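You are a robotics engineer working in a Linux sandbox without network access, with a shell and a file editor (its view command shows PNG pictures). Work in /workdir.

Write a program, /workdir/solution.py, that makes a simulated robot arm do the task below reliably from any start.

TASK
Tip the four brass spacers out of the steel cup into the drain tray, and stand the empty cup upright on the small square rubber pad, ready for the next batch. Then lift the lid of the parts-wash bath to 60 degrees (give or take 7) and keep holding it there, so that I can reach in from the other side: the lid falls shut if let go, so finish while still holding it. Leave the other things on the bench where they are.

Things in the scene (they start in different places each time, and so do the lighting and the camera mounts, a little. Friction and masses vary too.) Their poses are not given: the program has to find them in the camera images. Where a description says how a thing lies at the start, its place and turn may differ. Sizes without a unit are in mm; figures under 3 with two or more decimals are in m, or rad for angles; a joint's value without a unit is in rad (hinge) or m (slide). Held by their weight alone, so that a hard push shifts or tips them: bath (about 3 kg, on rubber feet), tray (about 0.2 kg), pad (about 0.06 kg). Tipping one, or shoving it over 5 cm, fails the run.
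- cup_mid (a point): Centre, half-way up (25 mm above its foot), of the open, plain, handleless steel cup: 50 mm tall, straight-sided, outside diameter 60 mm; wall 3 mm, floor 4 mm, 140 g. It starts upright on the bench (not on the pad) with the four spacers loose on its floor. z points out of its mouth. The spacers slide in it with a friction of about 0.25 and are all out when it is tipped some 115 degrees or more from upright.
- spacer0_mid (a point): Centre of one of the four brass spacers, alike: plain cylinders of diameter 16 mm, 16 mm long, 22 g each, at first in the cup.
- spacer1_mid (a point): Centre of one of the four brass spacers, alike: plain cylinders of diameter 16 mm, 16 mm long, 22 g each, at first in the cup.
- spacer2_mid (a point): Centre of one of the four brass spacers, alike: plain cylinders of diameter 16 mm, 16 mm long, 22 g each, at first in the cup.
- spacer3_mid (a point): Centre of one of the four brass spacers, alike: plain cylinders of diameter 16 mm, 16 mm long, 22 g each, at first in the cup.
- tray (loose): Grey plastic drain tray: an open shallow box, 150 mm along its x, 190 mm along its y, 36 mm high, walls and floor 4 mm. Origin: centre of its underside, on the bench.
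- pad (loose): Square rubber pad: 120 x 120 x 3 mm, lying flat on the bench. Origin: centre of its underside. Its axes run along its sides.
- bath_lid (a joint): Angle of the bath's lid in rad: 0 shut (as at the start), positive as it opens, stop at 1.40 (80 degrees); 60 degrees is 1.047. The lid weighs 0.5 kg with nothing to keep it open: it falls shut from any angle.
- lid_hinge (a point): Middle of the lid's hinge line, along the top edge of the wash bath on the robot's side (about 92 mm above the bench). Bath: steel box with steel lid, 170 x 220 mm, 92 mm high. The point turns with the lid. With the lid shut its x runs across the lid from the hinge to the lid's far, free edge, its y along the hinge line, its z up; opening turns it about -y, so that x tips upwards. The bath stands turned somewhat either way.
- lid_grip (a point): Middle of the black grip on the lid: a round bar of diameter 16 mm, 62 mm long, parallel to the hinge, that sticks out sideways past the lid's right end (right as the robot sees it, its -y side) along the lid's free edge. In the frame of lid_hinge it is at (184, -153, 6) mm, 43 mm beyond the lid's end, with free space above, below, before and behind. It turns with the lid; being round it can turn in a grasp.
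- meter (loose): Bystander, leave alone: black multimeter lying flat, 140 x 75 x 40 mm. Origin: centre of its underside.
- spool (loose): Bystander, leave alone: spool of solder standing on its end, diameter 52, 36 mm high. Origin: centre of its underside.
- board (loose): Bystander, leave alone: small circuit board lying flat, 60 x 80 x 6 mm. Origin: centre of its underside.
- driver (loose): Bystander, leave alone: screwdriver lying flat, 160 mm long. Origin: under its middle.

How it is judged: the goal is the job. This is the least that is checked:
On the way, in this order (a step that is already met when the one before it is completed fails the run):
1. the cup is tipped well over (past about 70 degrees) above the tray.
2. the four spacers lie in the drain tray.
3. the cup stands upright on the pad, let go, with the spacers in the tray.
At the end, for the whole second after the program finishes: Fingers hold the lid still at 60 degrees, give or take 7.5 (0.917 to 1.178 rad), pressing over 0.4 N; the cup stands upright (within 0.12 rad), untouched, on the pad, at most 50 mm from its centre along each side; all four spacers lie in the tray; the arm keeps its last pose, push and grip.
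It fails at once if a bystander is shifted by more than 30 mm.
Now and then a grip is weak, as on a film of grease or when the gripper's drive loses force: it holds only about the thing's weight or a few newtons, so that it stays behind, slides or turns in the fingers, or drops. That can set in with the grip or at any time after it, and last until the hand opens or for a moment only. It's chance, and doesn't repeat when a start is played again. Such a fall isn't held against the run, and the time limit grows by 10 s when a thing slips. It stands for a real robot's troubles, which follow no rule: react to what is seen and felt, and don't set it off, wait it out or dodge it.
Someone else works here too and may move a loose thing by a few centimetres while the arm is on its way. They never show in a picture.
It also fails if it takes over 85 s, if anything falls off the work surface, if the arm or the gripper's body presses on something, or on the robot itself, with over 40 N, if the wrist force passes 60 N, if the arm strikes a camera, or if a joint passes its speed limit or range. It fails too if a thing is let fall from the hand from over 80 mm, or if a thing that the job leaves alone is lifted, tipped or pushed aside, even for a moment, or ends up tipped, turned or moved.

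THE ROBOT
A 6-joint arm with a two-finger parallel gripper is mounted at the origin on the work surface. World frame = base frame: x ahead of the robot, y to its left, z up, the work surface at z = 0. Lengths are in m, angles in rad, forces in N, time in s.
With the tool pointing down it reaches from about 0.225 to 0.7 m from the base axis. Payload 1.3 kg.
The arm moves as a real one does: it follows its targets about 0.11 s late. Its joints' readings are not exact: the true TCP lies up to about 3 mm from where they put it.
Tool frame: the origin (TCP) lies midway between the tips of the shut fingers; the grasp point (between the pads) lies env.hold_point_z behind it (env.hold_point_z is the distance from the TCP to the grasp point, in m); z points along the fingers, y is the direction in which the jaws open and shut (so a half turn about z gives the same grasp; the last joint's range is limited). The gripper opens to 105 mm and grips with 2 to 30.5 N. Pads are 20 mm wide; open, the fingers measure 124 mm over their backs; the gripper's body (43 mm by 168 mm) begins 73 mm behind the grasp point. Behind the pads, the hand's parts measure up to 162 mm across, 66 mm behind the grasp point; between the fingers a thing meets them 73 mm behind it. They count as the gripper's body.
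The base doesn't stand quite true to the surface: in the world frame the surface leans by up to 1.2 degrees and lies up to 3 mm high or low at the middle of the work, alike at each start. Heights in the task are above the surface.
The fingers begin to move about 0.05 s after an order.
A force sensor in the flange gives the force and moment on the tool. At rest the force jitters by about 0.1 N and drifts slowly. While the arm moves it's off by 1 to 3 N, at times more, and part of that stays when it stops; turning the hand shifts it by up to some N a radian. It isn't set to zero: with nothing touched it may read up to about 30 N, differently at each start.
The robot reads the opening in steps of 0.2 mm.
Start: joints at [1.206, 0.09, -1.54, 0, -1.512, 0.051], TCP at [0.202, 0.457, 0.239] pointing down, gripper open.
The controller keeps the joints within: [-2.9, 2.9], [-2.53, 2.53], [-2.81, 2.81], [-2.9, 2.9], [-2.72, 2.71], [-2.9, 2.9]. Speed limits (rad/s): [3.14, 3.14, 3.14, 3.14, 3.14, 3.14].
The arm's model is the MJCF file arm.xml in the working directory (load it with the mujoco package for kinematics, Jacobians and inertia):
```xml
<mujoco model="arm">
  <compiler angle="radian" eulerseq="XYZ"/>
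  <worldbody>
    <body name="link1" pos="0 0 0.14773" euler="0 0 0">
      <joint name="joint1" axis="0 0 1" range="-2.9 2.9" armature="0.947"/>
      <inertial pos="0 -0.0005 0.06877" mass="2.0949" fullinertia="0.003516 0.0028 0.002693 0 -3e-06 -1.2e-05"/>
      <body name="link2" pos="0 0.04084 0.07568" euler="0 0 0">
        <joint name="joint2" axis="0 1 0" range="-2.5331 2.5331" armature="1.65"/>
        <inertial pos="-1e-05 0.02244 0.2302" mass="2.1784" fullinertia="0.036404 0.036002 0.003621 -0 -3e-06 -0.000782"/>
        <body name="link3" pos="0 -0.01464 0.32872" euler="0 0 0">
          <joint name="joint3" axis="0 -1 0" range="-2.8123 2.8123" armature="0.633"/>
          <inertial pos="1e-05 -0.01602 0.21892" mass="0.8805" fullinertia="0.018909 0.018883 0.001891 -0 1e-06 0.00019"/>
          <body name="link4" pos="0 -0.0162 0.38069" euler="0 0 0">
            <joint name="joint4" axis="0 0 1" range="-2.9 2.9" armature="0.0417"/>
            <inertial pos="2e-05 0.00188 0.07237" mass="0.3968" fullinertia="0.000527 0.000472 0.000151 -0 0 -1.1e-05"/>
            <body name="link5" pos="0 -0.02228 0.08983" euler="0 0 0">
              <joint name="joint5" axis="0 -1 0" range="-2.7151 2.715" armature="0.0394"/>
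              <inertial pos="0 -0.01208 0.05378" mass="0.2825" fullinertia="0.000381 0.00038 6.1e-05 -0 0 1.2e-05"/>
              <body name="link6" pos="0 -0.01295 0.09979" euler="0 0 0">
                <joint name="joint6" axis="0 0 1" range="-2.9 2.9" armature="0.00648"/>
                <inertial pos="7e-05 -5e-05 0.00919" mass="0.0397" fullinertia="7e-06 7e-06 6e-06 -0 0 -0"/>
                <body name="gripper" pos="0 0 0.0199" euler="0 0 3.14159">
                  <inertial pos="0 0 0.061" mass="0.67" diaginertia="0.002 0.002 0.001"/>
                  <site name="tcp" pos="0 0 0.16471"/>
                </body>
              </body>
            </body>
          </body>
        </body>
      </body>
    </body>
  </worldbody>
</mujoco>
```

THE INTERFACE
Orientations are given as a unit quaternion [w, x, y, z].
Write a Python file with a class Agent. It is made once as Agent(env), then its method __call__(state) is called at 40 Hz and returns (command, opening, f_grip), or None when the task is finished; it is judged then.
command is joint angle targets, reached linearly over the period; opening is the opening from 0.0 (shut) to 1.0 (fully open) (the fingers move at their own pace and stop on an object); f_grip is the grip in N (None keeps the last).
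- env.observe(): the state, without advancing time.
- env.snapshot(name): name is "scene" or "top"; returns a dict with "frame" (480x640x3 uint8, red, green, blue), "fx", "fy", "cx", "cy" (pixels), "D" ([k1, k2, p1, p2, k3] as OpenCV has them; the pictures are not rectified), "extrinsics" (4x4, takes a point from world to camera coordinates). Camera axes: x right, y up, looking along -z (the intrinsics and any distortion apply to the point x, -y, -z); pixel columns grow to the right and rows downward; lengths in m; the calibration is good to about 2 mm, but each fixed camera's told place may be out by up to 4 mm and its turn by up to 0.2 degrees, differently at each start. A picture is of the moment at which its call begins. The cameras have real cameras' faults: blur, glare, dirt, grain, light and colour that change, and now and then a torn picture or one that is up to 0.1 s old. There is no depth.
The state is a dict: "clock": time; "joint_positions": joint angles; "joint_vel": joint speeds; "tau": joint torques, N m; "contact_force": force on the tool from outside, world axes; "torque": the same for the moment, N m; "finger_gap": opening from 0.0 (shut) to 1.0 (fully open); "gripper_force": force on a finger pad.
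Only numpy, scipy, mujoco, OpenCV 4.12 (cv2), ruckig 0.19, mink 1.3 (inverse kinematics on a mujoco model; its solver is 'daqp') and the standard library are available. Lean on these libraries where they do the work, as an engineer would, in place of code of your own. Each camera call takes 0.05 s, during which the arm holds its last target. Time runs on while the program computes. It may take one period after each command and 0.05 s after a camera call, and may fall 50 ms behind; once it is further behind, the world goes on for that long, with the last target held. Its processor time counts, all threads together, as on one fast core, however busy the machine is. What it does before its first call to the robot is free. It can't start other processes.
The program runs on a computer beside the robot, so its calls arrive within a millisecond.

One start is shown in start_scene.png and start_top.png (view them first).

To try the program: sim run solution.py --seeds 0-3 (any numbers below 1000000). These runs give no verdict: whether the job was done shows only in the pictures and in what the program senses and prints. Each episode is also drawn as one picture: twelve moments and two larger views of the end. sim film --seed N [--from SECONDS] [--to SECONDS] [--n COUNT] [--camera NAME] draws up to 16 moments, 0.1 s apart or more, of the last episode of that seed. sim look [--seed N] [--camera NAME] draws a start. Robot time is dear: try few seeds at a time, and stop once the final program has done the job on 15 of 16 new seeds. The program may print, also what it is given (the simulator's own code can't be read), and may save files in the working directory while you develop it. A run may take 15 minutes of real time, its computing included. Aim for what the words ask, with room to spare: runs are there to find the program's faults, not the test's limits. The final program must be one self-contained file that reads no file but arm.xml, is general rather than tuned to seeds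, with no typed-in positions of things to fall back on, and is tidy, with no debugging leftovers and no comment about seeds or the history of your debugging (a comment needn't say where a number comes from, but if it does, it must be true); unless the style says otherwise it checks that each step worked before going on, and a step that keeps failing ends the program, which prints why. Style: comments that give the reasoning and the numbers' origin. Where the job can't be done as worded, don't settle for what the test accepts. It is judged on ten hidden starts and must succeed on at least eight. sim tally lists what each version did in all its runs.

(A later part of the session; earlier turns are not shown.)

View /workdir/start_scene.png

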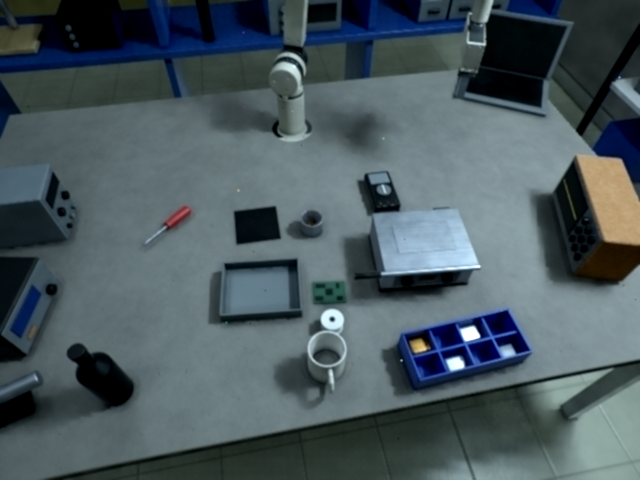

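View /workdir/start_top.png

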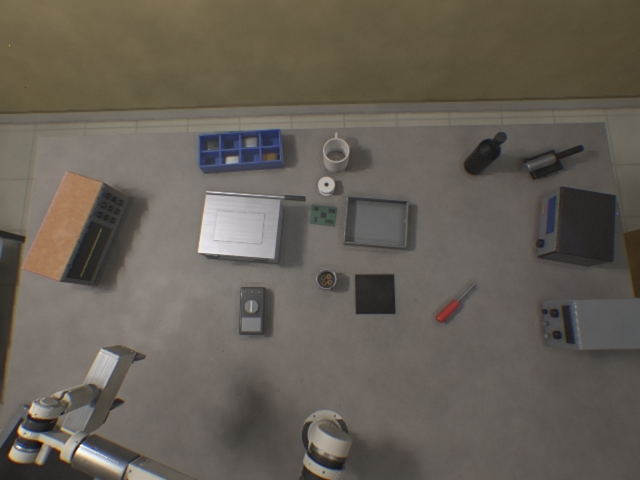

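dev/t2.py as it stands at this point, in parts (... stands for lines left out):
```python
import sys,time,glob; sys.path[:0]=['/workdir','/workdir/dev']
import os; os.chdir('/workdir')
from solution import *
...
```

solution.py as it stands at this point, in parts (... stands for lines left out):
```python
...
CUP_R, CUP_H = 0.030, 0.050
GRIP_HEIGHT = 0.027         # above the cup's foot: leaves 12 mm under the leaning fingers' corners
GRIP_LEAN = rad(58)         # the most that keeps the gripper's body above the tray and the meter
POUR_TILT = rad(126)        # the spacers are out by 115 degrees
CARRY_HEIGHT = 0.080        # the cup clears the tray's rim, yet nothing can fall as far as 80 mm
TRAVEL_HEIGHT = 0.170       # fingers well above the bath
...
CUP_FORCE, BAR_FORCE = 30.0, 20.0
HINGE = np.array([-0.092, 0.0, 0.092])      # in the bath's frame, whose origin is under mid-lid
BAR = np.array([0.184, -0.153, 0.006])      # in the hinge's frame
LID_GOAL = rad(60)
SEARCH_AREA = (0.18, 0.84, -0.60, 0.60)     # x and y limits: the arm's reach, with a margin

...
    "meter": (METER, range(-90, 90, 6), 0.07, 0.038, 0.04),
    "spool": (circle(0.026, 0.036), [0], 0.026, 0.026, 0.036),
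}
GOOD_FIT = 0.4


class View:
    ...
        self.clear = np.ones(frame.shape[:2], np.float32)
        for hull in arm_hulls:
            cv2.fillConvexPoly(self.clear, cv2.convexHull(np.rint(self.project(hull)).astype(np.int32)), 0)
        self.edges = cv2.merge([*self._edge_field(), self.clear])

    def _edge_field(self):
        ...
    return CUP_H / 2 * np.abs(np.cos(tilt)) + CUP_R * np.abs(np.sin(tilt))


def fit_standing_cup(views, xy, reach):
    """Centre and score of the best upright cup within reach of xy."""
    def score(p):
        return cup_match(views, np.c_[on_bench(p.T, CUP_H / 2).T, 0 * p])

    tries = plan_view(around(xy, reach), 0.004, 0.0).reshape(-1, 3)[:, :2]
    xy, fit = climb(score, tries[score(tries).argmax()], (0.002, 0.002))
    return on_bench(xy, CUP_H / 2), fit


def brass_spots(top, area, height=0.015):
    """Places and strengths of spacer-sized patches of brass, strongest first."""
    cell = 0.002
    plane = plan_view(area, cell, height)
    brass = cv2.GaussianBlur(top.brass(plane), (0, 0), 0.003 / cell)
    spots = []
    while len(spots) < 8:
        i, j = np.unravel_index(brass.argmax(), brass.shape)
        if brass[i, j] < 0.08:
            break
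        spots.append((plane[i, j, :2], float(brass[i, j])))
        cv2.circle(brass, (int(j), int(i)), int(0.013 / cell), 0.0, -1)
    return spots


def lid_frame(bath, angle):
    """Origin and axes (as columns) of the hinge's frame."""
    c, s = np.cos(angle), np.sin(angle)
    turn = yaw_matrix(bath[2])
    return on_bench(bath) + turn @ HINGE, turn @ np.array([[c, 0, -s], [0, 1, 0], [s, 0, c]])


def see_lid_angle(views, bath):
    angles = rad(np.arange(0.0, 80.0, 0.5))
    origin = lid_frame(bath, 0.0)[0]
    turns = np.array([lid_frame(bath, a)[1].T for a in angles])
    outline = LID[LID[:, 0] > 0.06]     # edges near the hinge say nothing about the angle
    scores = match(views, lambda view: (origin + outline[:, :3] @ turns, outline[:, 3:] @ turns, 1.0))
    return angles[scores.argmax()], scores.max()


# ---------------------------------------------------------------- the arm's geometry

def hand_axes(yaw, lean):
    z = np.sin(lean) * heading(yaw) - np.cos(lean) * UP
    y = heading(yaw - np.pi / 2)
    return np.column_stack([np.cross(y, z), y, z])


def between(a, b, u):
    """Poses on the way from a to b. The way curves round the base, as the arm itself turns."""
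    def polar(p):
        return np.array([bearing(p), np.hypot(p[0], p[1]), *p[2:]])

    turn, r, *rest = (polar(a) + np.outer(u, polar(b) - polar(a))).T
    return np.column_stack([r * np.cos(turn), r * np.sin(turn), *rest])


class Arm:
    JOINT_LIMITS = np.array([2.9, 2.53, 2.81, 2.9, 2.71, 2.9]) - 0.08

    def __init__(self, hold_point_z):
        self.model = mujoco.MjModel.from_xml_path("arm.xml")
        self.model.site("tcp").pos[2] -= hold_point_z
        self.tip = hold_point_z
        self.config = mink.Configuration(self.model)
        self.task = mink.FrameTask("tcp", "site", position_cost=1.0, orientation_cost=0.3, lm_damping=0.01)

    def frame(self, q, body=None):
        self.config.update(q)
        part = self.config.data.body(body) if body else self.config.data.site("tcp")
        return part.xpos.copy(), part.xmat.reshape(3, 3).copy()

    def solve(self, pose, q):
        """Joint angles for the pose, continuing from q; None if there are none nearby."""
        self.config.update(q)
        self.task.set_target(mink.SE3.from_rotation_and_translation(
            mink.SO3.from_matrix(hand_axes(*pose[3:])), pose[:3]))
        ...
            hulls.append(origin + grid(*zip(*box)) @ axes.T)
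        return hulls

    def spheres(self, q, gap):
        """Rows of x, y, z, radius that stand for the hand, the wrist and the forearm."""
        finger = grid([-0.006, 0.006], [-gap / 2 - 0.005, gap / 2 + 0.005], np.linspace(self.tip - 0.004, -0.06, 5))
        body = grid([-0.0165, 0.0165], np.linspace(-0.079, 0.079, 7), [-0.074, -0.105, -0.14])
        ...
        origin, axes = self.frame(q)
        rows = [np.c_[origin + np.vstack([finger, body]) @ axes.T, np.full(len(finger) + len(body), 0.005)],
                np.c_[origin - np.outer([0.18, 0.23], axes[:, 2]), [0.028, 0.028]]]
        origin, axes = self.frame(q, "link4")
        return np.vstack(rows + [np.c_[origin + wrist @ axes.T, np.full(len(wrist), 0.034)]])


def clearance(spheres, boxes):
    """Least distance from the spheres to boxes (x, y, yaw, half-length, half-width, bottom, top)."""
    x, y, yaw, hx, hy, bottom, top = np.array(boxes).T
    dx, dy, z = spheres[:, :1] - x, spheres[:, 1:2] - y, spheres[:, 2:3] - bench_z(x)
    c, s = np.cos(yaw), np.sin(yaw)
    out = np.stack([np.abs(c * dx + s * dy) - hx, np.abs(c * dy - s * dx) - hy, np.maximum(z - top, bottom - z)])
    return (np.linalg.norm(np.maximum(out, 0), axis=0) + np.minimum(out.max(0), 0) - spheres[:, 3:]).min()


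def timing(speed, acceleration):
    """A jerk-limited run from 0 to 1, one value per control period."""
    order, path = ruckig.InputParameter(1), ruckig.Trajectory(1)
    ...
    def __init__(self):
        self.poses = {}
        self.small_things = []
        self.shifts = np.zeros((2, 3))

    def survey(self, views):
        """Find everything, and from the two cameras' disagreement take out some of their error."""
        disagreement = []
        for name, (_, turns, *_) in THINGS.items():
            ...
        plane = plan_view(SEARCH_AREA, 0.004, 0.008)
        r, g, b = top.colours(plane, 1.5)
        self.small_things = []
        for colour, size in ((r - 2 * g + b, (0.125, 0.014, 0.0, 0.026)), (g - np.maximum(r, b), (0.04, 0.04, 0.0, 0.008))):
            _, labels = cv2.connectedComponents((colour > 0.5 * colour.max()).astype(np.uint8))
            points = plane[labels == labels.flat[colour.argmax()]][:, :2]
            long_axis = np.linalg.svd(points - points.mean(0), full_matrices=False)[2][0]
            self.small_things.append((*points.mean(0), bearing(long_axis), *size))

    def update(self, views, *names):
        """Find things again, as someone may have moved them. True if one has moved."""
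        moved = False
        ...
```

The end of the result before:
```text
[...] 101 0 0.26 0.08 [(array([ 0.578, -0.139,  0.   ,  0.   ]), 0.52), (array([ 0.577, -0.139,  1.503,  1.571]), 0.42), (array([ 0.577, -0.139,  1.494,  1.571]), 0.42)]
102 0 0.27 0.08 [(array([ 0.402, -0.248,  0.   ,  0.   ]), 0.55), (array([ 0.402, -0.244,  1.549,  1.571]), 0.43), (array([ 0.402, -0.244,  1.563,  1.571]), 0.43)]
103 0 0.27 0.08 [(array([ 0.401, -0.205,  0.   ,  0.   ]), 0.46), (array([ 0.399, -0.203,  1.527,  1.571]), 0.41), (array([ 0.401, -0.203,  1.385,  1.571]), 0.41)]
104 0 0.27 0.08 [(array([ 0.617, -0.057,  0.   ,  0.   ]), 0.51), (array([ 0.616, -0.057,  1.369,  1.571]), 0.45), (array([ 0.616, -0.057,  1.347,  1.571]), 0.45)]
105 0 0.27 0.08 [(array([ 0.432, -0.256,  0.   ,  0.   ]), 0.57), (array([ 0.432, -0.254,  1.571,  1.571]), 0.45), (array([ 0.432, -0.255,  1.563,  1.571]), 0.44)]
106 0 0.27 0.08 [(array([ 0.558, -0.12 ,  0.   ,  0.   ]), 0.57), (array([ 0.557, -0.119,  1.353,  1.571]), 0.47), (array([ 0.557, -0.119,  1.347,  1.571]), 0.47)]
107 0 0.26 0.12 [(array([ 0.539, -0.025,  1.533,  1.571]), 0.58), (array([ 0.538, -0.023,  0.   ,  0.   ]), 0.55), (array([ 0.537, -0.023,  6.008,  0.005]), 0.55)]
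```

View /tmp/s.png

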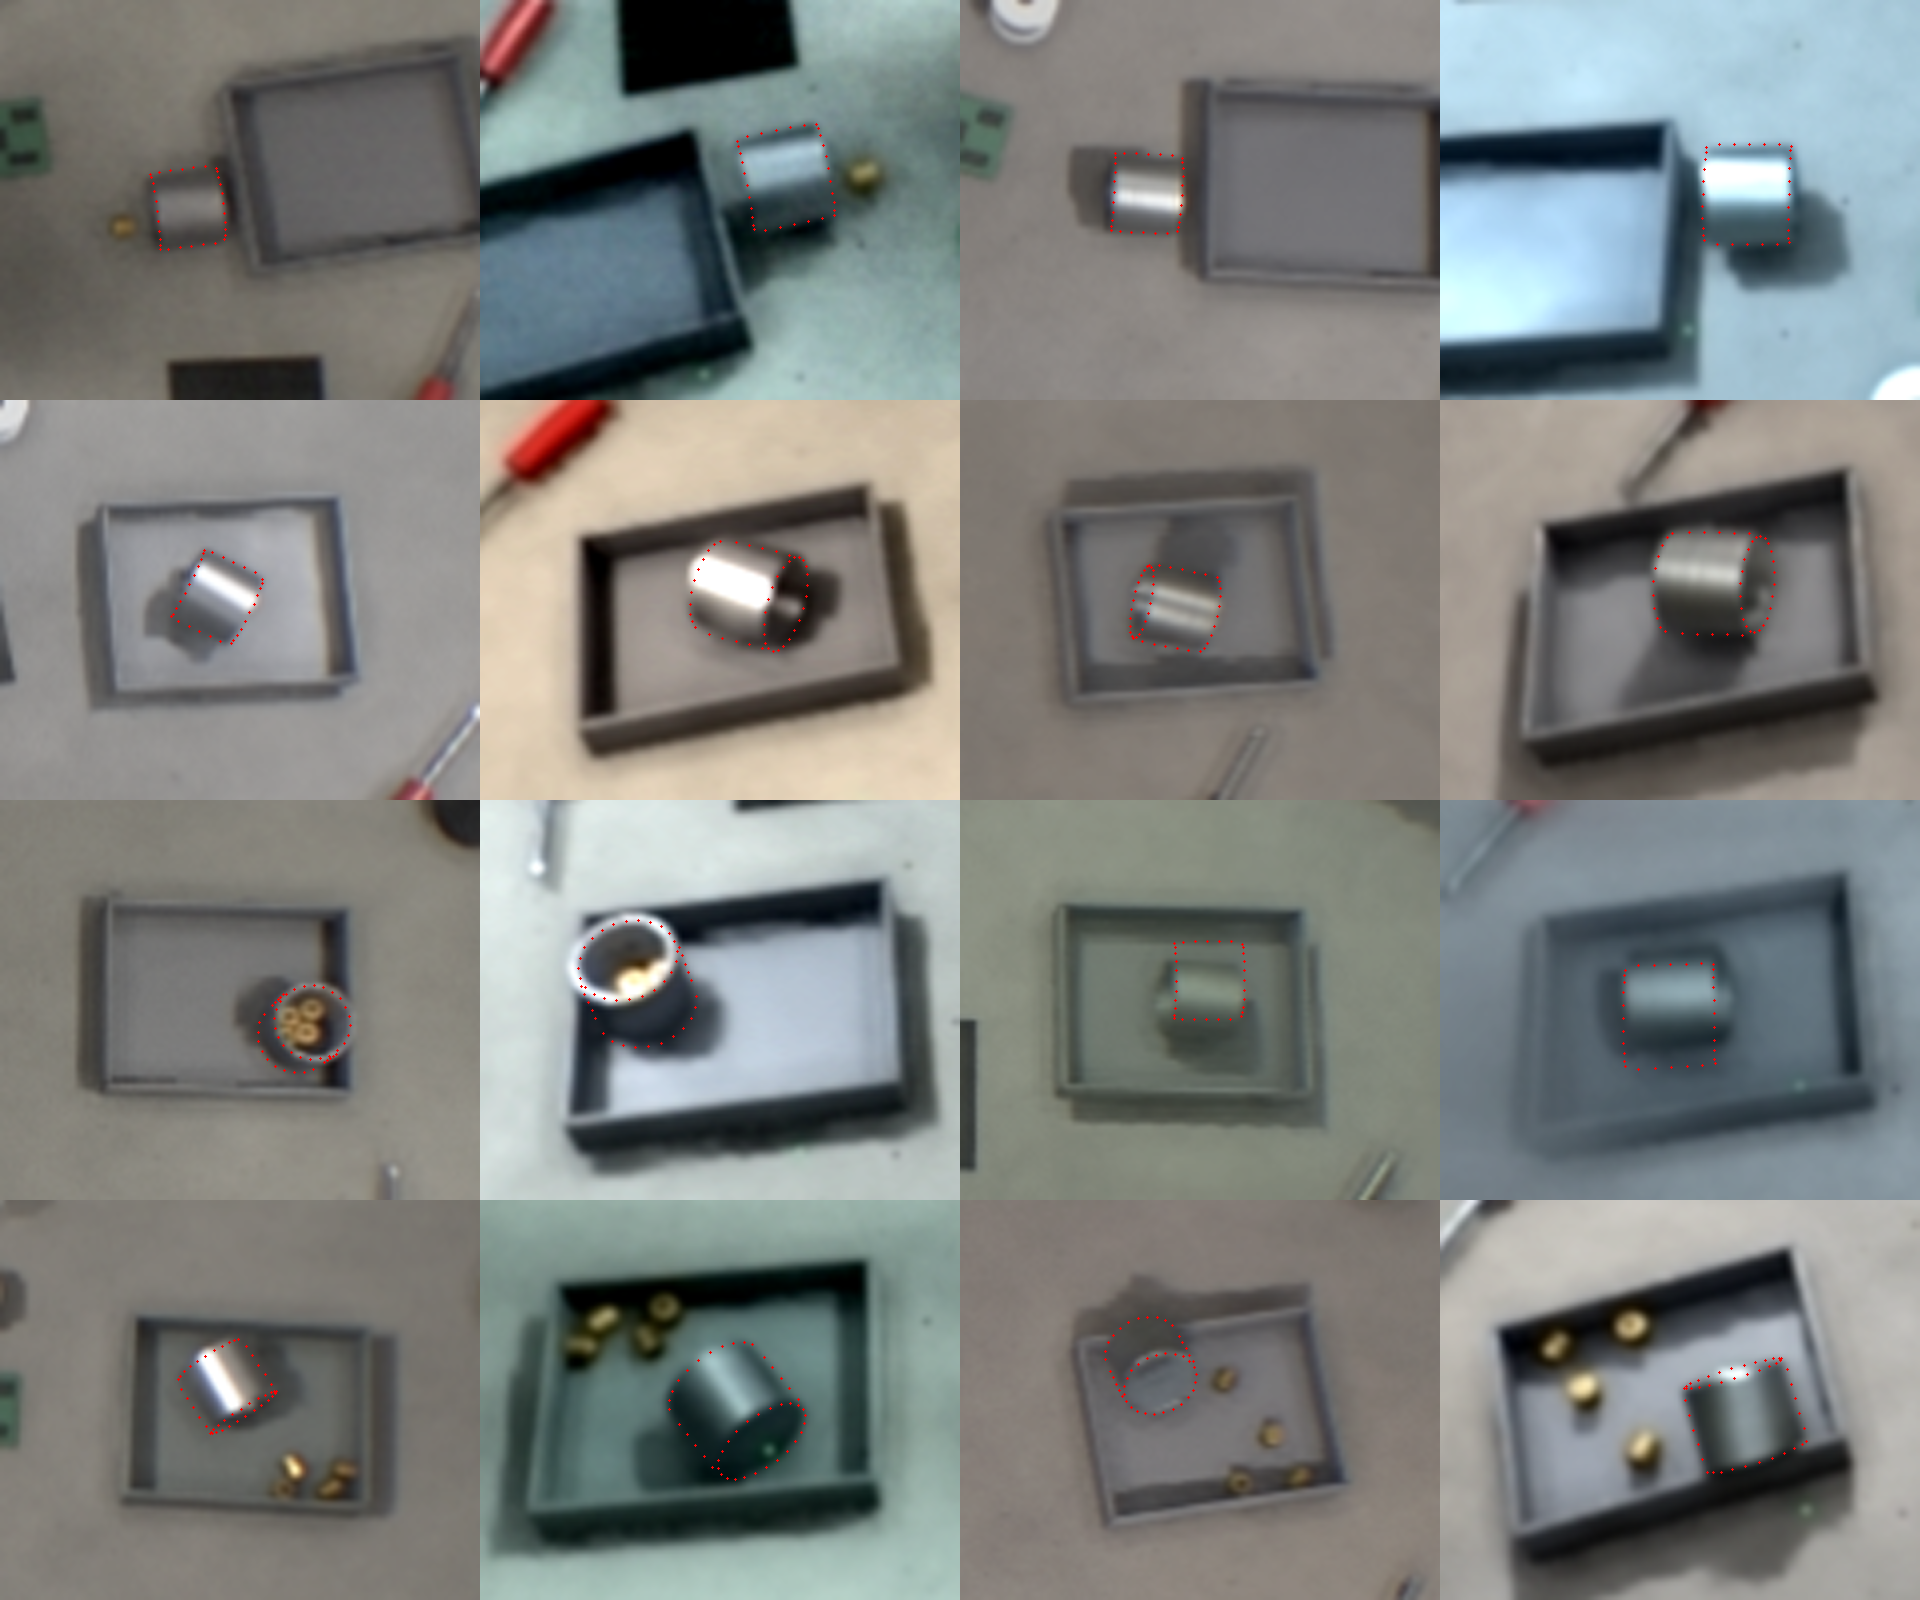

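```bash
cd /workdir; python - <<'E'
s=open('solution.py').read()

# ---- seeing
a=s.index('def fit_standing_cup'); b=s.index('def lid_frame')
s=s[:a]+'''def fit_standing_cup(views, xy, reach):
    """The best upright cup within reach of xy, and its score."""
    def cups(p):
        return np.c_[on_bench(p.T, CUP_H / 2).T, 0 * p]

    tries = plan_view(around(xy, reach), 0.004, 0.0).reshape(-1, 3)[:, :2]
    start = tries[cup_match(views, cups(tries)).argmax()]
    xy, fit = climb(lambda p: cup_match(views, cups(p)), start, (0.002, 0.002))
    return cups(xy[None])[0], fit


def fit_resting_cup(views, xy, allowed):
    """The best cup near xy, be it standing, lying or propped up, and its score.
    The outline cannot tell mouth from foot, so the tilt returned is about 90 degrees at most."""
    def cups(p):
        return np.c_[p[:, :2], bench_z(p[:, 0]) + 0.002 + cup_depth(p[:, 3]), p[:, 2:]]

    def score(p):
        likely = 0.08 * (p[:, 3] == 0) - 0.5 * np.linalg.norm(p[:, :2] - xy[:2], axis=1)
        return cup_match(views, cups(p)) + 0.6 * cup_streaks(views, cups(p)) + likely

    places = np.array([p for p in plan_view(around(xy, 0.13), 0.008, 0.0).reshape(-1, 3)[:, :2] if allowed(p)])
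    attitudes = [(0, 0)] + [(yaw, 90) for yaw in range(0, 180, 15)] + [(yaw, 45) for yaw in range(0, 360, 45)]
    fits = []
    for yaw, tilt in attitudes:
        tries = np.c_[places, np.tile(rad([yaw, tilt]), (len(places), 1))]
        step = (0.003, 0.003, 0.12 * (tilt > 0), 0.12 * (tilt == 45))
        fits.append(climb(score, tries[score(tries).argmax()], step))
    best, fit = max(fits, key=lambda f: f[1])
    cup = cups(best[None])[0]
    if abs(cup[4]) < rad(20):
        cup[4] = 0.0
    return cup, fit


def fit_held_cup(views, pose, tilt):
    """The cup in the hand, expected at this tilt. It can slide along the pads and turn between them."""
    def cups(p):
        return np.c_[pose[:3] + p[:, :3] @ yaw_matrix(pose[3]).T, np.full(len(p), pose[3]), p[:, 3]]

    def score(p):
        return cup_match(views, cups(p))

    step = (0.002, 0.002, 0.002, 0.06)
    expected, fit = climb(score, (0, 0, 0, tilt), step)
    tries = grid(np.arange(-0.028, 0.029, 0.004), [expected[1]], np.arange(-0.036, 0.021, 0.004),
                 tilt + rad(np.arange(-84, 85, 12)))
    other, other_fit = climb(score, tries[score(tries).argmax()], step)
    return cups((other if other_fit > fit + 0.04 else expected)[None])[0]


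def upper_end(cup, radius):
    """Points on a disc in the end of the cup that faces up, shaped as a one-row picture."""
    axis = cup_axis(*cup[3:])
    side = heading(cup[3] + np.pi / 2)
    disc = grid(*[np.arange(-radius, radius, 0.002)] * 2)
    disc = disc[np.hypot(*disc.T) < radius]
    return (cup[:3] + CUP_H / 2 * np.sign(axis[2]) * axis + disc @ [side, np.cross(axis, side)])[None]


def end_shading(views, cup):
    """How unevenly the upper end is lit: the flat foot is even, the hollow mouth is not."""
    ends = [view.sample(view.rgb, upper_end(cup, 0.022)).mean(-1) for view in views]
    return [float(end.std() / (end.mean() + 10)) for end in ends]


def brass_spots(views, area):
    """Rows of x, y, strength for patches of brass at a spacer's height, strongest first."""
    plane = plan_view(area, 0.004, 0.012)
    top, scene = (cv2.GaussianBlur(view.brass(plane), (0, 0), 0.8) for view in views)
    peaks = (top == cv2.dilate(top, np.ones((7, 7)))) & (top > 0.05)
    strength = np.minimum(top, 1.5 * cv2.dilate(scene, np.ones((5, 5))))[peaks]
    return np.c_[plane[peaks][:, :2], strength][np.argsort(-strength)]


'''+s[b:]
s=s.replace('''def see_lid_angle(views, bath):
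    angles = rad(np.arange(0.0, 80.0, 0.5))''','''def fit_lid_angle(views, bath):
    angles = rad(np.arange(0.0, 80.0, 0.5))''')
s=s.replace('''        self.edges = cv2.merge''','''        self.clear = cv2.erode(self.clear, np.ones((3, 3)))
        self.edges = cv2.merge''')

# ---- geometry
a=s.index('def clearance'); b=s.index('def timing')
s=s[:a]+'''def clearance(spheres, boxes):
    """Least distance from the spheres to boxes on the bench (x, y, yaw, half-length, half-width, height)."""
    x, y, yaw, hx, hy, height = np.array(boxes).T
    dx, dy, z = spheres[:, :1] - x, spheres[:, 1:2] - y, spheres[:, 2:3] - bench_z(x)
    c, s = np.cos(yaw), np.sin(yaw)
    out = np.stack([np.abs(c * dx + s * dy) - hx, np.abs(c * dy - s * dx) - hy, z - height])
    return (np.linalg.norm(np.maximum(out, 0), axis=0) + np.minimum(out.max(0), 0) - spheres[:, 3:]).min()


'''+s[b:]
s=s.replace("(0.125, 0.014, 0.0, 0.026)","(0.125, 0.014, 0.026)").replace("(0.04, 0.04, 0.0, 0.008)","(0.04, 0.04, 0.008)")
s=s.replace('''        self.shifts = np.zeros((2, 3))
''','''        self.shifts = np.zeros((2, 3))
        self.brass_level = None
        self.other_brass = None
''')
a=s.index('    def update(self'); 
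s=s[:a]+'''    def update(self, views, name):
        """Find a thing again, as someone may have moved it. True if it has moved."""
        old = self.poses[name]
        starts = [old] + search_thing(views, name, around(old, 0.08), old[2] + rad(np.arange(-30, 31, 5)), 2)
        pose, fit = max((fit_thing(views, name, start) for start in starts), key=lambda f: f[1])
        moved = fit > GOOD_FIT and (np.linalg.norm(pose[:2] - old[:2]) > 0.005 or abs(pose[2] - old[2]) > 0.05)
        if moved:
            self.poses[name] = pose
        return moved

    def obstacles(self):
        boxes = list(self.small_things)
        for name, pose in self.poses.items():
            hx, hy, height = THINGS[name][2:]
            parts = {"pad": [],
                     "tray": [(-hx, 0, 0.002, hy), (hx, 0, 0.002, hy), (0, -hy, hx, 0.002), (0, hy, hx, 0.002)],
                     "bath": [(0, 0, hx, hy), (*(HINGE + BAR)[:2], 0.008, 0.033)]}.get(name, [(0, 0, hx, hy)])
            turn = yaw_matrix(pose[2])[:2, :2]
            boxes += [(*(pose[:2] + turn @ (x, y)), pose[2], a, b, height) for x, y, a, b in parts]
        return boxes

    def free_spot(self, near, strays):
        """The nearest bare bit of bench, well within reach, on which to put the cup aside."""
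        boxes = self.obstacles() + [(*self.poses[name], *THINGS[name][2:]) for name in ("pad", "tray")]
        boxes = [(*box[:5], 1.0) for box in boxes] + [(x, y, 0.0, 0.01, 0.01, 1.0) for x, y in strays]
        places = plan_view(around(near, 0.3), 0.02, 0.0).reshape(-1, 3)
        for place in places[np.argsort(np.linalg.norm(places[:, :2] - near[:2], axis=1))]:
            if 0.38 < np.hypot(*place[:2]) < 0.64 and clearance(np.r_[place, 0.06][None], boxes) > 0:
                return place[:2]
        raise Setback("there is no room to put the cup aside")

    def full_cup(self, views):
        """At the start the cup is the round thing with brass in it; all other brass is not ours."""
        plane = plan_view(SEARCH_AREA, 0.004, 0.02)
        brass = cv2.GaussianBlur(views[0].brass(plane), (0, 0), 3.0)
        brass[np.hypot(plane[..., 0], plane[..., 1]) > 0.75] = 0
        cup, fit = fit_standing_cup(views, plane.reshape(-1, 3)[brass.argmax()], 0.02)
        if fit < FAIR_FIT:
            raise Setback("cannot find the cup")
        self.brass_level = views[0].brass(upper_end(cup, 0.025)).max()
        self.other_brass = [spot[:2] for spot in brass_spots(views, SEARCH_AREA)
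                            if spot[2] > 0.25 * self.brass_level and np.linalg.norm(spot[:2] - cup[:2]) > 0.06]
        return cup

    def has_spacers(self, views, cup):
        return views[0].brass(upper_end(cup, 0.025)).max() > 0.35 * self.brass_level

    def spacers(self, views, cup):
        """Places of spacers seen in the tray, and of those astray on the bench. Touching ones merge."""
        in_tray, strays = [], []
        for *xy, strength in brass_spots(views, SEARCH_AREA):
            known = [(cup[:2], 0.035)] + [(other, 0.03) for other in self.other_brass]
            if strength < 0.45 * self.brass_level or any(np.linalg.norm(xy - p) < r for p, r in known):
                continue
            if self.inside("tray", xy, 0.0):
                in_tray.append(xy)
            elif np.hypot(*xy) < 0.75 and not self.inside("bath", xy, -0.02):
                strays.append(xy)
        return in_tray, strays

    def find_cup(self, views, last):
        """Find the cup again, near its last known pose."""
        def allowed(xy):
            spool = self.poses.get("spool")
            return spool is None or np.linalg.norm(xy - spool[:2]) > 0.04

        cup, fit = fit_resting_cup(views, last, allowed)
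        if fit < GOOD_FIT:
            raise Setback("cannot find the cup")
        # A first guess at which end is the mouth: a falling cup keeps its attitude, or topples mouth first.
        axis = cup_axis(*last[3:]) + np.r_[cup[:2] - last[:2], 0.0] / 0.06
        if cup[4] != 0 and cup_axis(*cup[3:]) @ axis < 0:
            cup[3:] = cup[3] + np.pi, np.pi - cup[4]
        return cup


# ---------------------------------------------------------------- the job

class Agent:
    def __init__(self, env):
        self.env = env
        self.arm = Arm(env.hold_point_z)
        self.bench = Bench()
        self.state = self.q = self.pose = None
        self.opening, self.grip_force = FULL_OPENING, CUP_FORCE
        self.held_width = None      # the finger gap while something is held
        self.cup = None             # its last known pose
        self.upright_lean = None    # while it is held: the hand's lean at which it would be upright
        self.side = 1               # which way round the jaws are: the sign of the heading from the radial
        self.mouth_known = True
        self.tipped = False
        self.give = self.force_zero = self.lid_angle = None
        self.steps = self.job()

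    def __call__(self, state):
        self.state = state
        if next(self.steps, "finished") == "finished":
            return None
        return self.q, self.opening / FULL_OPENING, self.grip_force

    def report(self, text):
        print(f"{self.state['clock']:5.1f} s  {text}")

    def job(self):
        """The whole job as a generator that yields once per control period."""
        self.q = np.array(self.state["joint_positions"])
        point, axes = self.arm.frame(self.q)
        self.pose = np.r_[point, bearing(axes[:, 0]), 0.0]
        try:
            yield from self.retry(self.survey, 3)
            yield from self.retry(self.deal_with_cup, 6)
            self.report("the spacers are in the tray and the empty cup stands on the pad")
            yield from self.retry(self.open_lid, 4)
            self.report("done: holding the lid open")
        except Setback as reason:
            self.report(f"giving up: {reason}")

    def retry(self, step, tries):
        for left in reversed(range(tries)):
            try:
                return (yield from step())
            except Setback as reason:
                if not left:
                    raise
                self.report(f"{reason}; trying again")
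                yield from self.let_go()

    # ---- sensing and moving

    @property
    def gap(self):
        return self.state["finger_gap"] * FULL_OPENING

    @property
    def grip_is_weak(self):
        return self.state["gripper_force"] < 0.5 * self.grip_force

    def tick(self):
        """Send the present targets for one period, and notice if the held thing has gone."""
        yield
        if self.upright_lean is not None:
            self.cup = np.r_[self.pose[:4], self.upright_lean - self.pose[4]]
        if self.held_width and self.gap < self.held_width - 0.008:
            if self.upright_lean is not None:
                self.mouth_known = False
            self.held_width = self.upright_lean = None
            raise Setback("lost the grip")

    def wait(self, seconds):
        for _ in range(round(seconds / DT)):
            yield from self.tick()

    def steady_force(self):
        readings = []
        for _ in range(4):
            yield from self.tick()
            readings.append(self.state["contact_force"])
        return np.mean(readings, 0)

    def look(self):
        yield from self.wait(0.15)      # the arm runs 0.11 s behind its targets
        shots = [[self.env.snapshot(name) for name in ("top", "scene")] for _ in range(3)]
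        hulls = self.arm.hulls(self.q, self.gap)
        views = [View(frames, shift, hulls) for frames, shift in zip(zip(*shots), self.bench.shifts)]
        yield from self.tick()
        return views

    def path_to(self, goal):
        length, turn = np.linalg.norm(goal[:3] - self.pose[:3]), np.linalg.norm(goal[3:] - self.pose[3:])
        knots = np.linspace(0, 1, 3 + int(length / 0.03 + turn / 0.15))
        path = self.arm.trace(between(self.pose, goal, knots), self.q)
        if path is None:
            raise Setback("a pose is out of reach")
        return CubicSpline(knots, path), length, turn

    def move(self, goal, speed=0.4, turn_speed=1.5, stop_force=None):
        """Go to a pose. With stop_force, stop and return True on meeting that much resistance."""
        start, goal = self.pose, np.array(goal, float)
        path, length, turn = self.path_to(goal)
        if length < 0.001 and turn < 0.01:
            return False
        joint_rate = np.abs(path(path.x, 1)).max()
        # Joints stay under 2 rad/s, against a limit of 3.14, and take 0.3 s or more to get there.
        rate = 1 / max(length / speed, turn / turn_speed, joint_rate / 2.0)
        acceleration = 1 / max(length / 1.0, turn / 4.0, joint_rate / 6.0)
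        zero = (yield from self.steady_force()) if stop_force else None
        for u in timing(rate, acceleration):
            self.q, self.pose = path(u), between(start, goal, [u])[0]
            yield from self.tick()
            if stop_force and np.linalg.norm(self.state["contact_force"] - zero) > stop_force:
                # The targets have run ahead of the arm: take them back to where it is.
                self.q = np.array(self.state["joint_positions"])
                self.pose[:3] = self.arm.frame(self.q)[0]
                return True
        return False

    def move_to_height(self, height, **how):
        return (yield from self.move(np.r_[on_bench(self.pose, height), self.pose[3:]], **how))

    def lean_to(self, lean):
        yield from self.move(np.r_[self.pose[:4], lean])

    def carry(self, goal):
        """Take the cup across low, so that a drop does little harm, unless something is in the way."""
        path, boxes = self.path_to(goal)[0], self.bench.obstacles()
        room = [clearance(self.arm.spheres(q, self.gap, with_cup=True), boxes) for q in path(path.x)]
        if min(room) < min(0.008, room[0], room[-1]):
            yield from self.move_to_height(0.155)
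            yield from self.move(np.r_[on_bench(goal, 0.155), goal[3:]], speed=0.25)
        yield from self.move(goal, speed=0.25)

    def fingers(self, opening, force):
        """Work the fingers until they have stopped."""
        self.held_width = self.upright_lean = None
        self.opening, self.grip_force = opening, force
        yield from self.wait(0.15)
        for _ in range(30):
            before = self.gap
            yield from self.wait(0.05)
            if abs(self.gap - before) < 0.0005:
                break

    def grasp(self, pose, name, widths, force):
        """Come straight down on a thing, shut the fingers, and check that they hold it."""
        if (yield from self.move(pose, speed=0.07, stop_force=7.0)):
            raise Setback(f"the fingers met something on the way to the {name}")
        yield from self.fingers(0.0, force)
        if not widths[0] < self.gap < widths[1]:
            raise Setback(f"missed the {name}")
        if self.grip_is_weak:
            raise Setback(f"the grip on the {name} is weak")
        self.held_width = self.gap

    def let_go(self):
        """Free whatever is between the fingers, and rise clear of the bench."""
        if self.opening == 0 and self.gap > 0.005:
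            yield from self.fingers(min(self.gap + 0.03, FULL_OPENING), self.grip_force)
        if self.pose[2] < TRAVEL_HEIGHT - 0.02:
            yield from self.move_to_height(TRAVEL_HEIGHT)

    def travel(self, pose, above):
        """Take the empty hand across, high up, and down to just above a pose."""
        yield from self.move(np.r_[on_bench(pose, TRAVEL_HEIGHT), pose[3:]], speed=0.55)
        yield from self.move(pose + (0, 0, above, 0, 0))

    def look_from_aside(self):
        """Look with the arm over to its left, where it hides nothing of the work from either camera."""
        if bearing(self.pose) < 0.75:
            yield from self.move(np.r_[0.45 * heading(0.8) + 0.22 * UP, 0.8, 0.0], speed=0.55)
        views = yield from self.look()
        for name in ("tray", "pad"):
            self.bench.update(views, name)
        return views

    # ---- choosing how to hold the hand

    def cost(self, pose, gap, boxes):
        """Penalty for a pose: near an obstacle, stretched out, or awkward for the joints."""
        q = self.arm.posture(pose)
        if q is None:
            return np.inf
        spheres = self.arm.spheres(q, gap)
        wrist = spheres[-7:]
        room = min(clearance(spheres, boxes), (wrist[:, 2] - wrist[:, 3]).min() - 0.015)
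        crowding = max(0.0, 0.025 - room) / 0.01 + max(0.0, 0.005 - room) / 0.003
        # Tall clutter stands round the working area, so hand and wrist should stay within that.
        outreach = max(0.0, np.hypot(*wrist.T[:2]).max() - 0.67, np.hypot(*spheres.T[:2]).max() - 0.73) / 0.03
        straight_wrist = max(0.0, q[4] + 0.7) / 0.3
        near_limit = max(0.0, 0.3 - (Arm.JOINT_LIMITS - np.abs(q)).min()) / 0.2
        return crowding ** 2 + outreach ** 2 + straight_wrist ** 2 + near_limit ** 2

    def best_pose(self, point, lean, side, gap):
        """Cost and pose of the best heading at a point. The wrist leans the hand most easily across
        the line from the base, so headings near that are preferred."""
        boxes, options = self.bench.obstacles(), []
        for swing in sorted(rad(np.arange(-72, 73, 12)), key=abs):
            if options and min(options)[0] <= 0.5 * swing ** 2:
                break
            pose = np.r_[point, bearing(point) + side * np.pi / 2 + swing, lean]
            options.append((self.cost(pose, gap, boxes) + 0.5 * swing ** 2, tuple(pose)))
        cost, pose = min(options)
        return cost, np.array(pose)

    def pour_poses(self, upright_lean, side):
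        """Cost, and the poses with the cup upright over the tray and tipped over it."""
        centre = on_bench(self.bench.poses["tray"], CARRY_HEIGHT)
        way = np.sign(upright_lean)
        upright_cost, upright = self.best_pose(centre, np.clip(upright_lean, -MAX_LEAN, MAX_LEAN), side, 2 * CUP_R)
        tipped_cost, tipped = self.best_pose(centre, upright_lean - way * POUR_TILT, side, 2 * CUP_R)
        # The lip is ahead of the grasp point and the spacers run on, so stop short of the middle.
        upright[:3] = tipped[:3] = centre - 0.02 * way * heading(tipped[3])
        return upright_cost + tipped_cost, upright, tipped

    def pad_point(self):
        """The middle of the pad, or as near to it as leaves the cup room beside the bath and its bar."""
        pad, boxes = self.bench.poses["pad"], self.bench.obstacles()
        offsets = sorted(grid(*[[0.0, -0.02, 0.02]] * 2), key=np.linalg.norm)
        points = [pad[:2] + yaw_matrix(pad[2])[:2, :2] @ offset for offset in offsets]
        return max(points, key=lambda p: min(0.02, clearance(np.r_[on_bench(p, 0.05), CUP_R][None], boxes)))

    def plan_grasp(self, cup):
        """Pose, opening and upright lean for the way to take the cup that suits the later steps too."""
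        options, boxes = [], self.bench.obstacles()
        if cup[4] == 0:
            point = cup[:3] + (GRIP_HEIGHT - CUP_H / 2) * UP
            for side, lean in itertools.product((-1, 1), (-GRIP_LEAN, GRIP_LEAN)):
                cost, pose = self.best_pose(point, lean, side, CUP_OPENING)
                options.append((cost, pose, CUP_OPENING, lean))
        else:
            # A fallen cup fixes the heading. Fingers 75 degrees off its axis can stand it up either way.
            lean = np.clip(np.interp(cup[4], rad([60, 90]), [GRIP_LEAN, rad(75)]) - cup[4], -GRIP_LEAN, GRIP_LEAN)
            for way, opening in itertools.product((-1, 1), (FULL_OPENING, CUP_OPENING, 0.076)):
                yaw = bearing(cup) + wrap(cup[3] + (way < 0) * np.pi - bearing(cup))
                pose = np.r_[cup[:3], yaw, way * lean]
                cost = self.cost(pose, opening, boxes) + (FULL_OPENING - opening) / 0.005
                options.append((cost, pose, opening, way * (lean + cup[4])))

        def total(option):
            cost, pose, _, upright_lean = option
            side, lean = np.sign(pose[3] - bearing(pose)), np.clip(upright_lean, -MAX_LEAN, MAX_LEAN)
            at_pad = self.best_pose(on_bench(self.pad_point(), GRIP_HEIGHT), lean, side, CUP_OPENING)[0]
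            return cost + at_pad + self.pour_poses(upright_lean, side)[0]

        best = min(options, key=total)
        if not np.isfinite(best[0]):
            raise Setback("there is no way to take the cup")
        return best[1:]

    # ---- the cup

    def survey(self):
        self.bench.survey((yield from self.look()))
        self.cup = self.bench.full_cup((yield from self.look()))

    def deal_with_cup(self):
        """Do whatever the pictures show is still to be done, then check the result."""
        if bearing(self.pose) < 0.75 or self.tipped:
            strays, finished = yield from self.take_stock()
            if finished:
                return
            # The cup goes on the pad only after the last spacer is in the tray.
            if strays and self.tipped and not self.bench.inside("pad", self.cup, 0.0):
                yield from self.gather(strays[0])
                return (yield from self.deal_with_cup())
        yield from self.take_cup()
        views, cup, firm = yield from self.check_hold()
        if self.bench.has_spacers(views, cup) or not self.tipped:
            if not firm:
                yield from self.put_aside(cup, [], "the cup shifted in the fingers")
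            yield from self.pour(views)
        yield from self.stand_on_pad()
        if not (yield from self.take_stock())[1]:
            raise Setback("the cup or the spacers are not yet where they belong")

    def take_stock(self):
        """The stray spacers, and whether the work with the cup is finished."""
        views = yield from self.look_from_aside()
        self.cup = self.bench.find_cup(views, self.cup)
        in_tray, strays = self.bench.spacers(views, self.cup)
        placed = self.cup[4] == 0 and self.mouth_known and self.bench.inside("pad", self.cup, 0.018)
        emptied = self.tipped and in_tray and not strays and not self.bench.has_spacers(views, self.cup)
        return strays, placed and emptied

    def take_cup(self):
        for _ in range(3):
            pose, self.opening, upright_lean = self.plan_grasp(self.cup)
            yield from self.travel(pose, 0.065)
            if self.cup[4] != 0:
                break
            # A last look, for the cup or the tray beside it may have been moved meanwhile.
            views = yield from self.look()
            tray_moved = self.bench.update(views, "tray")
            cup, fit = fit_standing_cup(views, self.cup, 0.06)
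            cup_moved = (np.linalg.norm(cup[:2] - self.cup[:2]) > 0.008
                         and fit > max(FAIR_FIT, fit_standing_cup(views, self.cup, 0.002)[1] + 0.05))
            if cup_moved:
                self.cup = cup
            elif not tray_moved or self.cost(pose, self.opening, self.bench.obstacles()) < 2.0:
                break
            yield from self.move_to_height(TRAVEL_HEIGHT)
        else:
            raise Setback("things keep moving")
        yield from self.grasp(pose, "cup", (2 * CUP_R - 0.005, 2 * CUP_R + 0.005), CUP_FORCE)
        self.upright_lean, self.side = upright_lean, np.sign(pose[3] - bearing(pose))
        yield from self.move_to_height(CARRY_HEIGHT, speed=0.1)
        yield from self.right_cup()

    def right_cup(self):
        """Bring the held cup as near to upright as the hand can lean."""
        lean = np.clip(self.upright_lean, -MAX_LEAN, MAX_LEAN)
        if abs(lean - self.pose[4]) > 0.01:
            pose = self.best_pose(self.pose[:3], lean, self.side, self.gap)[1]
            yield from self.move(np.r_[pose[:4], self.pose[4]])
            yield from self.lean_to(lean)

    def check_hold(self):
        """See how the cup sits in the hand, and right it if it has turned.
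        Returns the pictures, the cup's pose, and whether the grip has been firm."""
        firm = True
        for tries_left in (2, 1, 0):
            views = yield from self.look()
            tilt = self.upright_lean - self.pose[4]
            cup = fit_held_cup(views, self.pose, tilt)
            self.report(f"HOLD {cup[:3] - self.pose[:3]} {np.degrees([tilt, cup[4]])} shade {end_shading(views, cup)}")
            if not (self.mouth_known or self.bench.has_spacers(views, cup)):
                if max(end_shading(views, cup)) < FOOT_SHADING:
                    cup[4] -= np.sign(self.upright_lean) * np.pi
            self.mouth_known = True
            # The fit is good to about 8 mm and 10 degrees, so only more than that counts as a slip.
            firm &= np.linalg.norm(cup[:3] - self.pose[:3]) < 0.015 and not self.grip_is_weak
            if abs(cup[4] - tilt) < rad(17) or not tries_left:
                break
            firm = False
            self.upright_lean = self.pose[4] + cup[4]
            yield from self.right_cup()
        return views, cup, firm

    def pour(self, views):
        self.bench.update(views, "tray")
        for _ in range(3):
            _, upright, tipped = self.pour_poses(self.upright_lean, self.side)
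            yield from self.carry(upright)
            views, cup, firm = yield from self.check_hold()
            if not firm:
                yield from self.put_aside(cup, [], "the cup shifted in the fingers")
            if not self.bench.update(views, "tray"):
                break
        else:
            raise Setback("the tray keeps moving")
        # Briskly to 75 degrees, where nothing can yet slide out, then gently so that nothing bounces.
        lean = self.upright_lean - np.sign(self.upright_lean) * rad(75)
        yield from self.move(np.r_[tipped[:4], lean], turn_speed=1.2)
        self.tipped = True
        yield from self.move(tipped, turn_speed=0.7)
        yield from self.wait(0.6)
        yield from self.move(upright)
        yield from self.check_hold()

    def hover(self, xy):
        """Carry the cup to above a place, with the heading that suits letting go there."""
        pose = self.best_pose(on_bench(xy, GRIP_HEIGHT), self.pose[4], self.side, CUP_OPENING)[1]
        yield from self.carry(np.r_[on_bench(xy, CARRY_HEIGHT), pose[3:]])

    def stand_on_pad(self):
        yield from self.hover(self.pad_point())
        views, cup, _ = yield from self.check_hold()
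        strays = self.bench.spacers(views, cup)[1]
        if strays:
            yield from self.put_aside(cup, strays, "a spacer lies outside the tray")
        if self.bench.update(views, "pad"):
            yield from self.hover(self.pad_point())
        yield from self.put_down(cup[2] - self.pose[2], THINGS["pad"][4])

    def put_aside(self, cup, strays, why):
        """Put the cup down on bare bench, to be taken afresh by the next try."""
        offset = cup[2] - self.pose[2]
        yield from self.hover(self.bench.free_spot(self.pose, strays))
        yield from self.put_down(offset, 0.0)
        raise Setback(why)

    def put_down(self, offset, floor):
        """Lower the cup, whose centre is offset above the grasp point, until it is felt to land."""
        tilt = self.upright_lean - self.pose[4]
        if abs(tilt) > rad(42):     # it topples from 57 degrees: too near, so lay it down for a new grip
            tilt = np.sign(tilt) * np.pi / 2
            yield from self.lean_to(self.upright_lean - tilt)
        landing = floor + cup_depth(tilt) - offset
        if not (yield from self.move_to_height(landing + 0.01, speed=0.1, stop_force=8.0)):
            yield from self.move_to_height(max(landing - 0.012, 0.017), speed=0.02, stop_force=4.0)
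        yield from self.fingers(CUP_OPENING, CUP_FORCE)
        yield from self.let_go()

    def gather(self, xy):
        """Pick a stray spacer off the bench, fingers straight down, and put it in the tray."""
        self.report("picking up a stray spacer")
        self.opening = 0.04
        boxes = self.bench.obstacles() + [(*self.cup[:4:], CUP_R, 2 * CUP_R)[:2] + (self.cup[3], CUP_R, CUP_R, 2 * CUP_R)]
        poses = [np.r_[on_bench(xy, self.arm.tip + 0.003), bearing(xy) + turn, 0.0] for turn in rad(range(-90, 90, 15))]
        pose = min(poses, key=lambda p: self.cost(p, self.opening, boxes))
        yield from self.travel(pose, 0.03)
        yield from self.grasp(pose, "spacer", (0.012, 0.04), BAR_FORCE)
        yield from self.move_to_height(CARRY_HEIGHT)
        tray = self.bench.poses["tray"]
        places = [on_bench(tray[:2] + yaw_matrix(tray[2])[:2, :2] @ (0, y), 0.045) for y in (-0.045, 0.045)]
        place = max(places, key=lambda p: np.linalg.norm(p[:2] - self.cup[:2]))
        yield from self.move_to_height(0.125)
        yield from self.move(np.r_[on_bench(place, 0.125), tray[2], 0.0])
        yield from self.move_to_height(0.045, speed=0.1, stop_force=7.0)
        yield from self.let_go()

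    # ---- the lid

    def bar_point(self, angle):
        origin, axes = lid_frame(self.bench.poses["bath"], angle)
        return origin + axes @ BAR

    def open_lid(self):
        self.bench.update((yield from self.look_from_aside()), "bath")
        # Fingers straight down, one on each side of the bar: as the lid rises, the bar comes to rest
        # against the far finger rather than hanging by friction. It creeps tipwards, so take it deep.
        self.give = -0.008 * UP
        bar = self.bar_point(0.0)
        yaw = bearing(bar) + wrap(self.bench.poses["bath"][2] + np.pi / 2 - bearing(bar), np.pi)
        pose = np.r_[bar + self.give, yaw, 0.0]
        self.opening = 0.06
        yield from self.travel(pose, 0.045)
        if (yield from self.move(pose, speed=0.07, stop_force=7.0)):
            raise Setback("the fingers met something on the way to the lid's grip")
        yield from self.wait(0.15)
        self.force_zero = yield from self.steady_force()

        # Shut softly at first, so that the hand centres on the bar instead of dragging the bath.
        self.opening = 0.0
        for self.grip_force in np.r_[np.full(24, 6.0), np.linspace(6.0, BAR_FORCE, 16)]:
            yield from self.follow_lid(0.0)
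        if abs(self.gap - 2 * BAR_R) > 0.004:
            raise Setback("missed the lid's grip")
        if self.grip_is_weak:
            raise Setback("the grip on the lid is weak")
        self.held_width = self.gap
        try:
            yield from self.raise_lid()
        except Setback:
            if self.held_width:     # close it gently before letting go
                yield from self.swing_lid(0.0)
            raise

    def raise_lid(self):
        yield from self.swing_lid(LID_GOAL)
        for _ in range(3):
            seen, fit = fit_lid_angle((yield from self.look()), self.bench.poses["bath"])
            self.report(f"the lid is seen at {np.degrees(seen):.1f} degrees {fit} {self.give}")
            # With the bar between the pads the lid cannot be far off: a picture that says so is wrong.
            if fit < FAIR_FIT or not rad(2.5) < abs(LID_GOAL - seen) < rad(10):
                break
            yield from self.swing_lid(np.clip(self.lid_angle + LID_GOAL - seen, rad(54), rad(68)))
        yield from self.wait(0.4)
        if self.grip_is_weak:
            raise Setback("the grip on the lid has gone weak")

    def swing_lid(self, goal):
        start = self.lid_angle
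        span = max(abs(goal - start), 0.01)
        for u in timing(0.35 / span, 0.6 / span):
            yield from self.follow_lid(start + u * (goal - start))

    def follow_lid(self, angle):
        """One period on the bar's arc, giving way to forces in the directions that the hinge blocks."""
        blocked = lid_frame(self.bench.poses["bath"], angle)[1][:, :2]
        force = (self.state["contact_force"] - self.force_zero) @ blocked
        force -= np.clip(force, -1.5, 1.5)
        # 0.5 mm/s per N is stable with the arm's lag up to a stiffness of about 20 N/mm.
        self.give = np.clip(self.give + blocked @ force * 0.0005 * DT, -0.025, 0.025)
        pose = np.r_[self.bar_point(angle) + self.give + BAR_R * angle * UP, self.pose[3:]]
        q = self.arm.solve(pose, self.q)
        if q is None:
            raise Setback("the lid's arc is out of reach")
        self.q, self.pose, self.lid_angle = q, pose, angle
        yield from self.tick()
'''
s=s.replace('''[(*self.cup[:4:], CUP_R, 2 * CUP_R)[:2] + (self.cup[3], CUP_R, CUP_R, 2 * CUP_R)]''','''[(*self.cup[[0, 1, 3]], CUP_R, CUP_R, 2 * CUP_R)]''')
s=s.replace("GOOD_FIT = 0.4\n","GOOD_FIT, FAIR_FIT = 0.4, 0.25\nFOOT_SHADING = 0.06\n")
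s=s.replace("LID_GOAL = ","BAR_R = 0.008\nLID_GOAL = ")
s=s.replace("POUR_TILT = ","MAX_LEAN = rad(66)          # the most that keeps the wrist well off the bench\nPOUR_TILT = ")
s=s.replace("import os\n","")
s=s.replace('''    def spheres(self, q, gap):
        """Rows of x, y, z, radius that stand for the hand, the wrist and the forearm."""''','''    def spheres(self, q, gap, with_cup=False):
        """Rows of x, y, z, radius that stand for the hand; the last seven are the wrist and forearm."""''')
s=s.replace('''        origin, axes = self.frame(q, "link4")''','''        if with_cup:
            rows.insert(0, np.r_[origin, np.hypot(CUP_R, CUP_H / 2)])
        origin, axes = self.frame(q, "link4")''')
open('solution.py','w').write(s)
E
cat > dev/t6.py <<'E'
import sys,os,time; sys.path[:0]=['/workdir','/workdir/dev']; os.chdir('/workdir')
from solution import *
import solution as S,u
np.set_printoptions(precision=3,suppress=True,linewidth=200)
arm=S.Arm(.0115)
for i in list(range(12))+list(range(100,108)):
    T,L=u.run(i); B=Bench(); B.survey(u.views(L[0],arm,S)); V=u.views(L[1],arm,S); cup=B.full_cup(V)
    o=[]
    for l in L[2:-1] if i<100 else L[-1:]:
        V=u.views(l,arm,S); B.poses.update(l[6]); sp=brass_spots(V,SEARCH_AREA)
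        f=[s[2]/B.brass_level for s in sp if not B.inside('tray',s,0) and np.hypot(*s[:2])<.75 and np.linalg.norm(s[:2]-l[5][:2])>.06]
        o.append(round(max(f+[0]),2))
    it=[round(s[2]/B.brass_level,2) for s in sp if B.inside('tray',s,0)]
    e=''
    if i<100:
        V=u.views(L[6],arm,S); c=fit_held_cup(V,L[6][5],0); e=np.round(end_shading(V,c),3)
        V=u.views(L[7],arm,S); t=time.time(); c,f=fit_resting_cup(V,L[7][5],lambda p:True); e=(e,c,round(f,2),round(time.time()-t,2))
    else: e=fit_resting_cup(V,l[5],lambda p:True)
    print(i,'lvl %.2f'%B.brass_level,np.array(B.other_brass).ravel(),'false',np.array(o),'tray',np.array(it),e)
E
python dev/t6.py; python dev/t2.py 2>&1 | tail -3
```

```text
0 lvl 0.40 [] false [0.02 0.02 0.05 0.2  0.04 0.   0.15] tray [0.89 0.77 0.76] (array([0.076, 0.19 ]), array([ 0.458, -0.291,  0.027,  0.   ,  0.   ]), 0.54, 1.11)
1 lvl 0.31 [ 0.292 -0.444] false [0.01 0.   0.   0.28 0.28 0.24 0.28] tray [1.   0.99 0.87] (array([0.115, 0.349]), array([0.517, 0.076, 0.026, 0.   , 0.   ]), 0.67, 1.14)
2 lvl 0.58 [] false [0.   0.02 0.1  0.03 0.02 0.03 0.03] tray [0.65 0.64 0.62 0.55] (array([0.093, 0.153]), array([ 0.44 , -0.334,  0.027,  0.   ,  0.   ]), 0.47, 1.19)
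3 lvl 0.36 [] false [0.   0.03 0.04 0.09 0.05 0.03 0.05] tray [0.95 0.77 0.68] (array([0.083, 0.238]), array([ 0.439, -0.272,  0.027,  0.   ,  0.   ]), 0.52, 0.94)
4 lvl 0.43 [] false [0.07 0.05 0.13 0.1  0.12 0.12 0.09] tray [0.88 0.84 0.72] (array([0.057, 0.137]), array([0.419, 0.071, 0.028, 0.   , 0.   ]), 0.6, 1.01)
5 lvl 0.34 [] false [0.19 0.19 0.2  0.15 0.18 0.21 0.2 ] tray [1.1  0.91 0.88] (array([0.077, 0.064]), array([ 0.315, -0.312,  0.03 ,  0.   ,  0.   ]), 0.44, 0.94)
6 lvl 0.37 [] false [0.   0.01 0.05 0.02 0.14 0.14 0.1 ] tray [0.83 0.78 0.68 0.64] (array([0.075, 0.17 ]), array([ 0.437, -0.138,  0.027,  0.   ,  0.   ]), 0.61, 1.17)
7 lvl 0.42 [] false [0.09 0.07 0.09 0.12 0.05 0.08 0.02] tray [0.71 0.69 0.66 0.65] (array([0.1  , 0.064]), array([ 0.57 , -0.012,  0.025,  0.   ,  0.   ]), 0.63, 1.11)
8 lvl 0.49 [] false [0.09 0.11 0.11 0.06 0.07 0.1  0.07] tray [0.71 0.46] (array([0.26 , 0.099]), array([ 0.387, -0.289,  0.028,  0.   ,  0.   ]), 0.52, 1.06)
9 lvl 0.34 [ 0.52 -0.28] false [0.23 0.26 0.23 0.07 0.17 0.18 0.26] tray [0.83 0.8  0.76 0.61] (array([0.104, 0.197]), array([ 0.474, -0.346,  0.035,  6.308,  0.   ]), 0.47, 1.01)
10 lvl 0.43 [] false [0.15 0.14 0.15 0.   0.13 0.15 0.16] tray [0.9  0.88 0.68] (array([0.061, 0.291]), array([ 0.579, -0.113,  0.024,  0.   ,  0.   ]), 0.6, 1.14)
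11 lvl 0.23 [ 0.34  -0.432  0.316 -0.408] false [0.24 0.   0.   0.41 0.39 0.39 0.39] tray [1.15 0.9  0.69] (array([0.055, 0.217]), array([0.562, 0.023, 0.025, 0.   , 0.   ]), 0.65, 1.09)
100 lvl 0.44 [] false [0.8] tray [] (array([ 0.547, -0.192,  0.032,  4.802,  1.505]), 0.6494676506178672)
101 lvl 0.40 [] false [0.09] tray [-0.09 -0.09 -0.13] (array([ 0.614, -0.212,  0.031,  1.541,  1.685]), 0.6966422587187397)
102 lvl 0.40 [] false [0.24] tray [0.11] (array([ 0.536, -0.304,  0.03 ,  1.069,  1.571]), 0.6056445897759255)
103 lvl 0.36 [] false [0.22] tray [] (array([ 0.581, -0.39 ,  0.035,  4.617,  1.325]), 0.5749198950077403)
104 lvl 0.56 [] false [0.03] tray [0.22] (array([ 0.592, -0.343,  0.024,  0.   ,  0.   ]), 0.586629039974313)
105 lvl 0.34 [] false [0.06] tray [] (array([ 0.64 , -0.336,  0.032,  4.712,  1.385]), 0.6108931316779371)
106 lvl 0.38 [] false [0.12] tray [1.02 0.89] (array([ 0.676, -0.274,  0.029,  3.627,  1.625]), 0.5800525663702655)
107 lvl 0.40 [] false [0.18] tray [0.63 0.58 0.57 0.54] (array([ 0.648, -0.291,  0.037,  3.292,  0.845]), 0.511248460107595)
    side,g=A.plan_grasp(cup); t4=time.time()
    ^^^^^^
ValueError: too many values to unpack (expected 2)
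```

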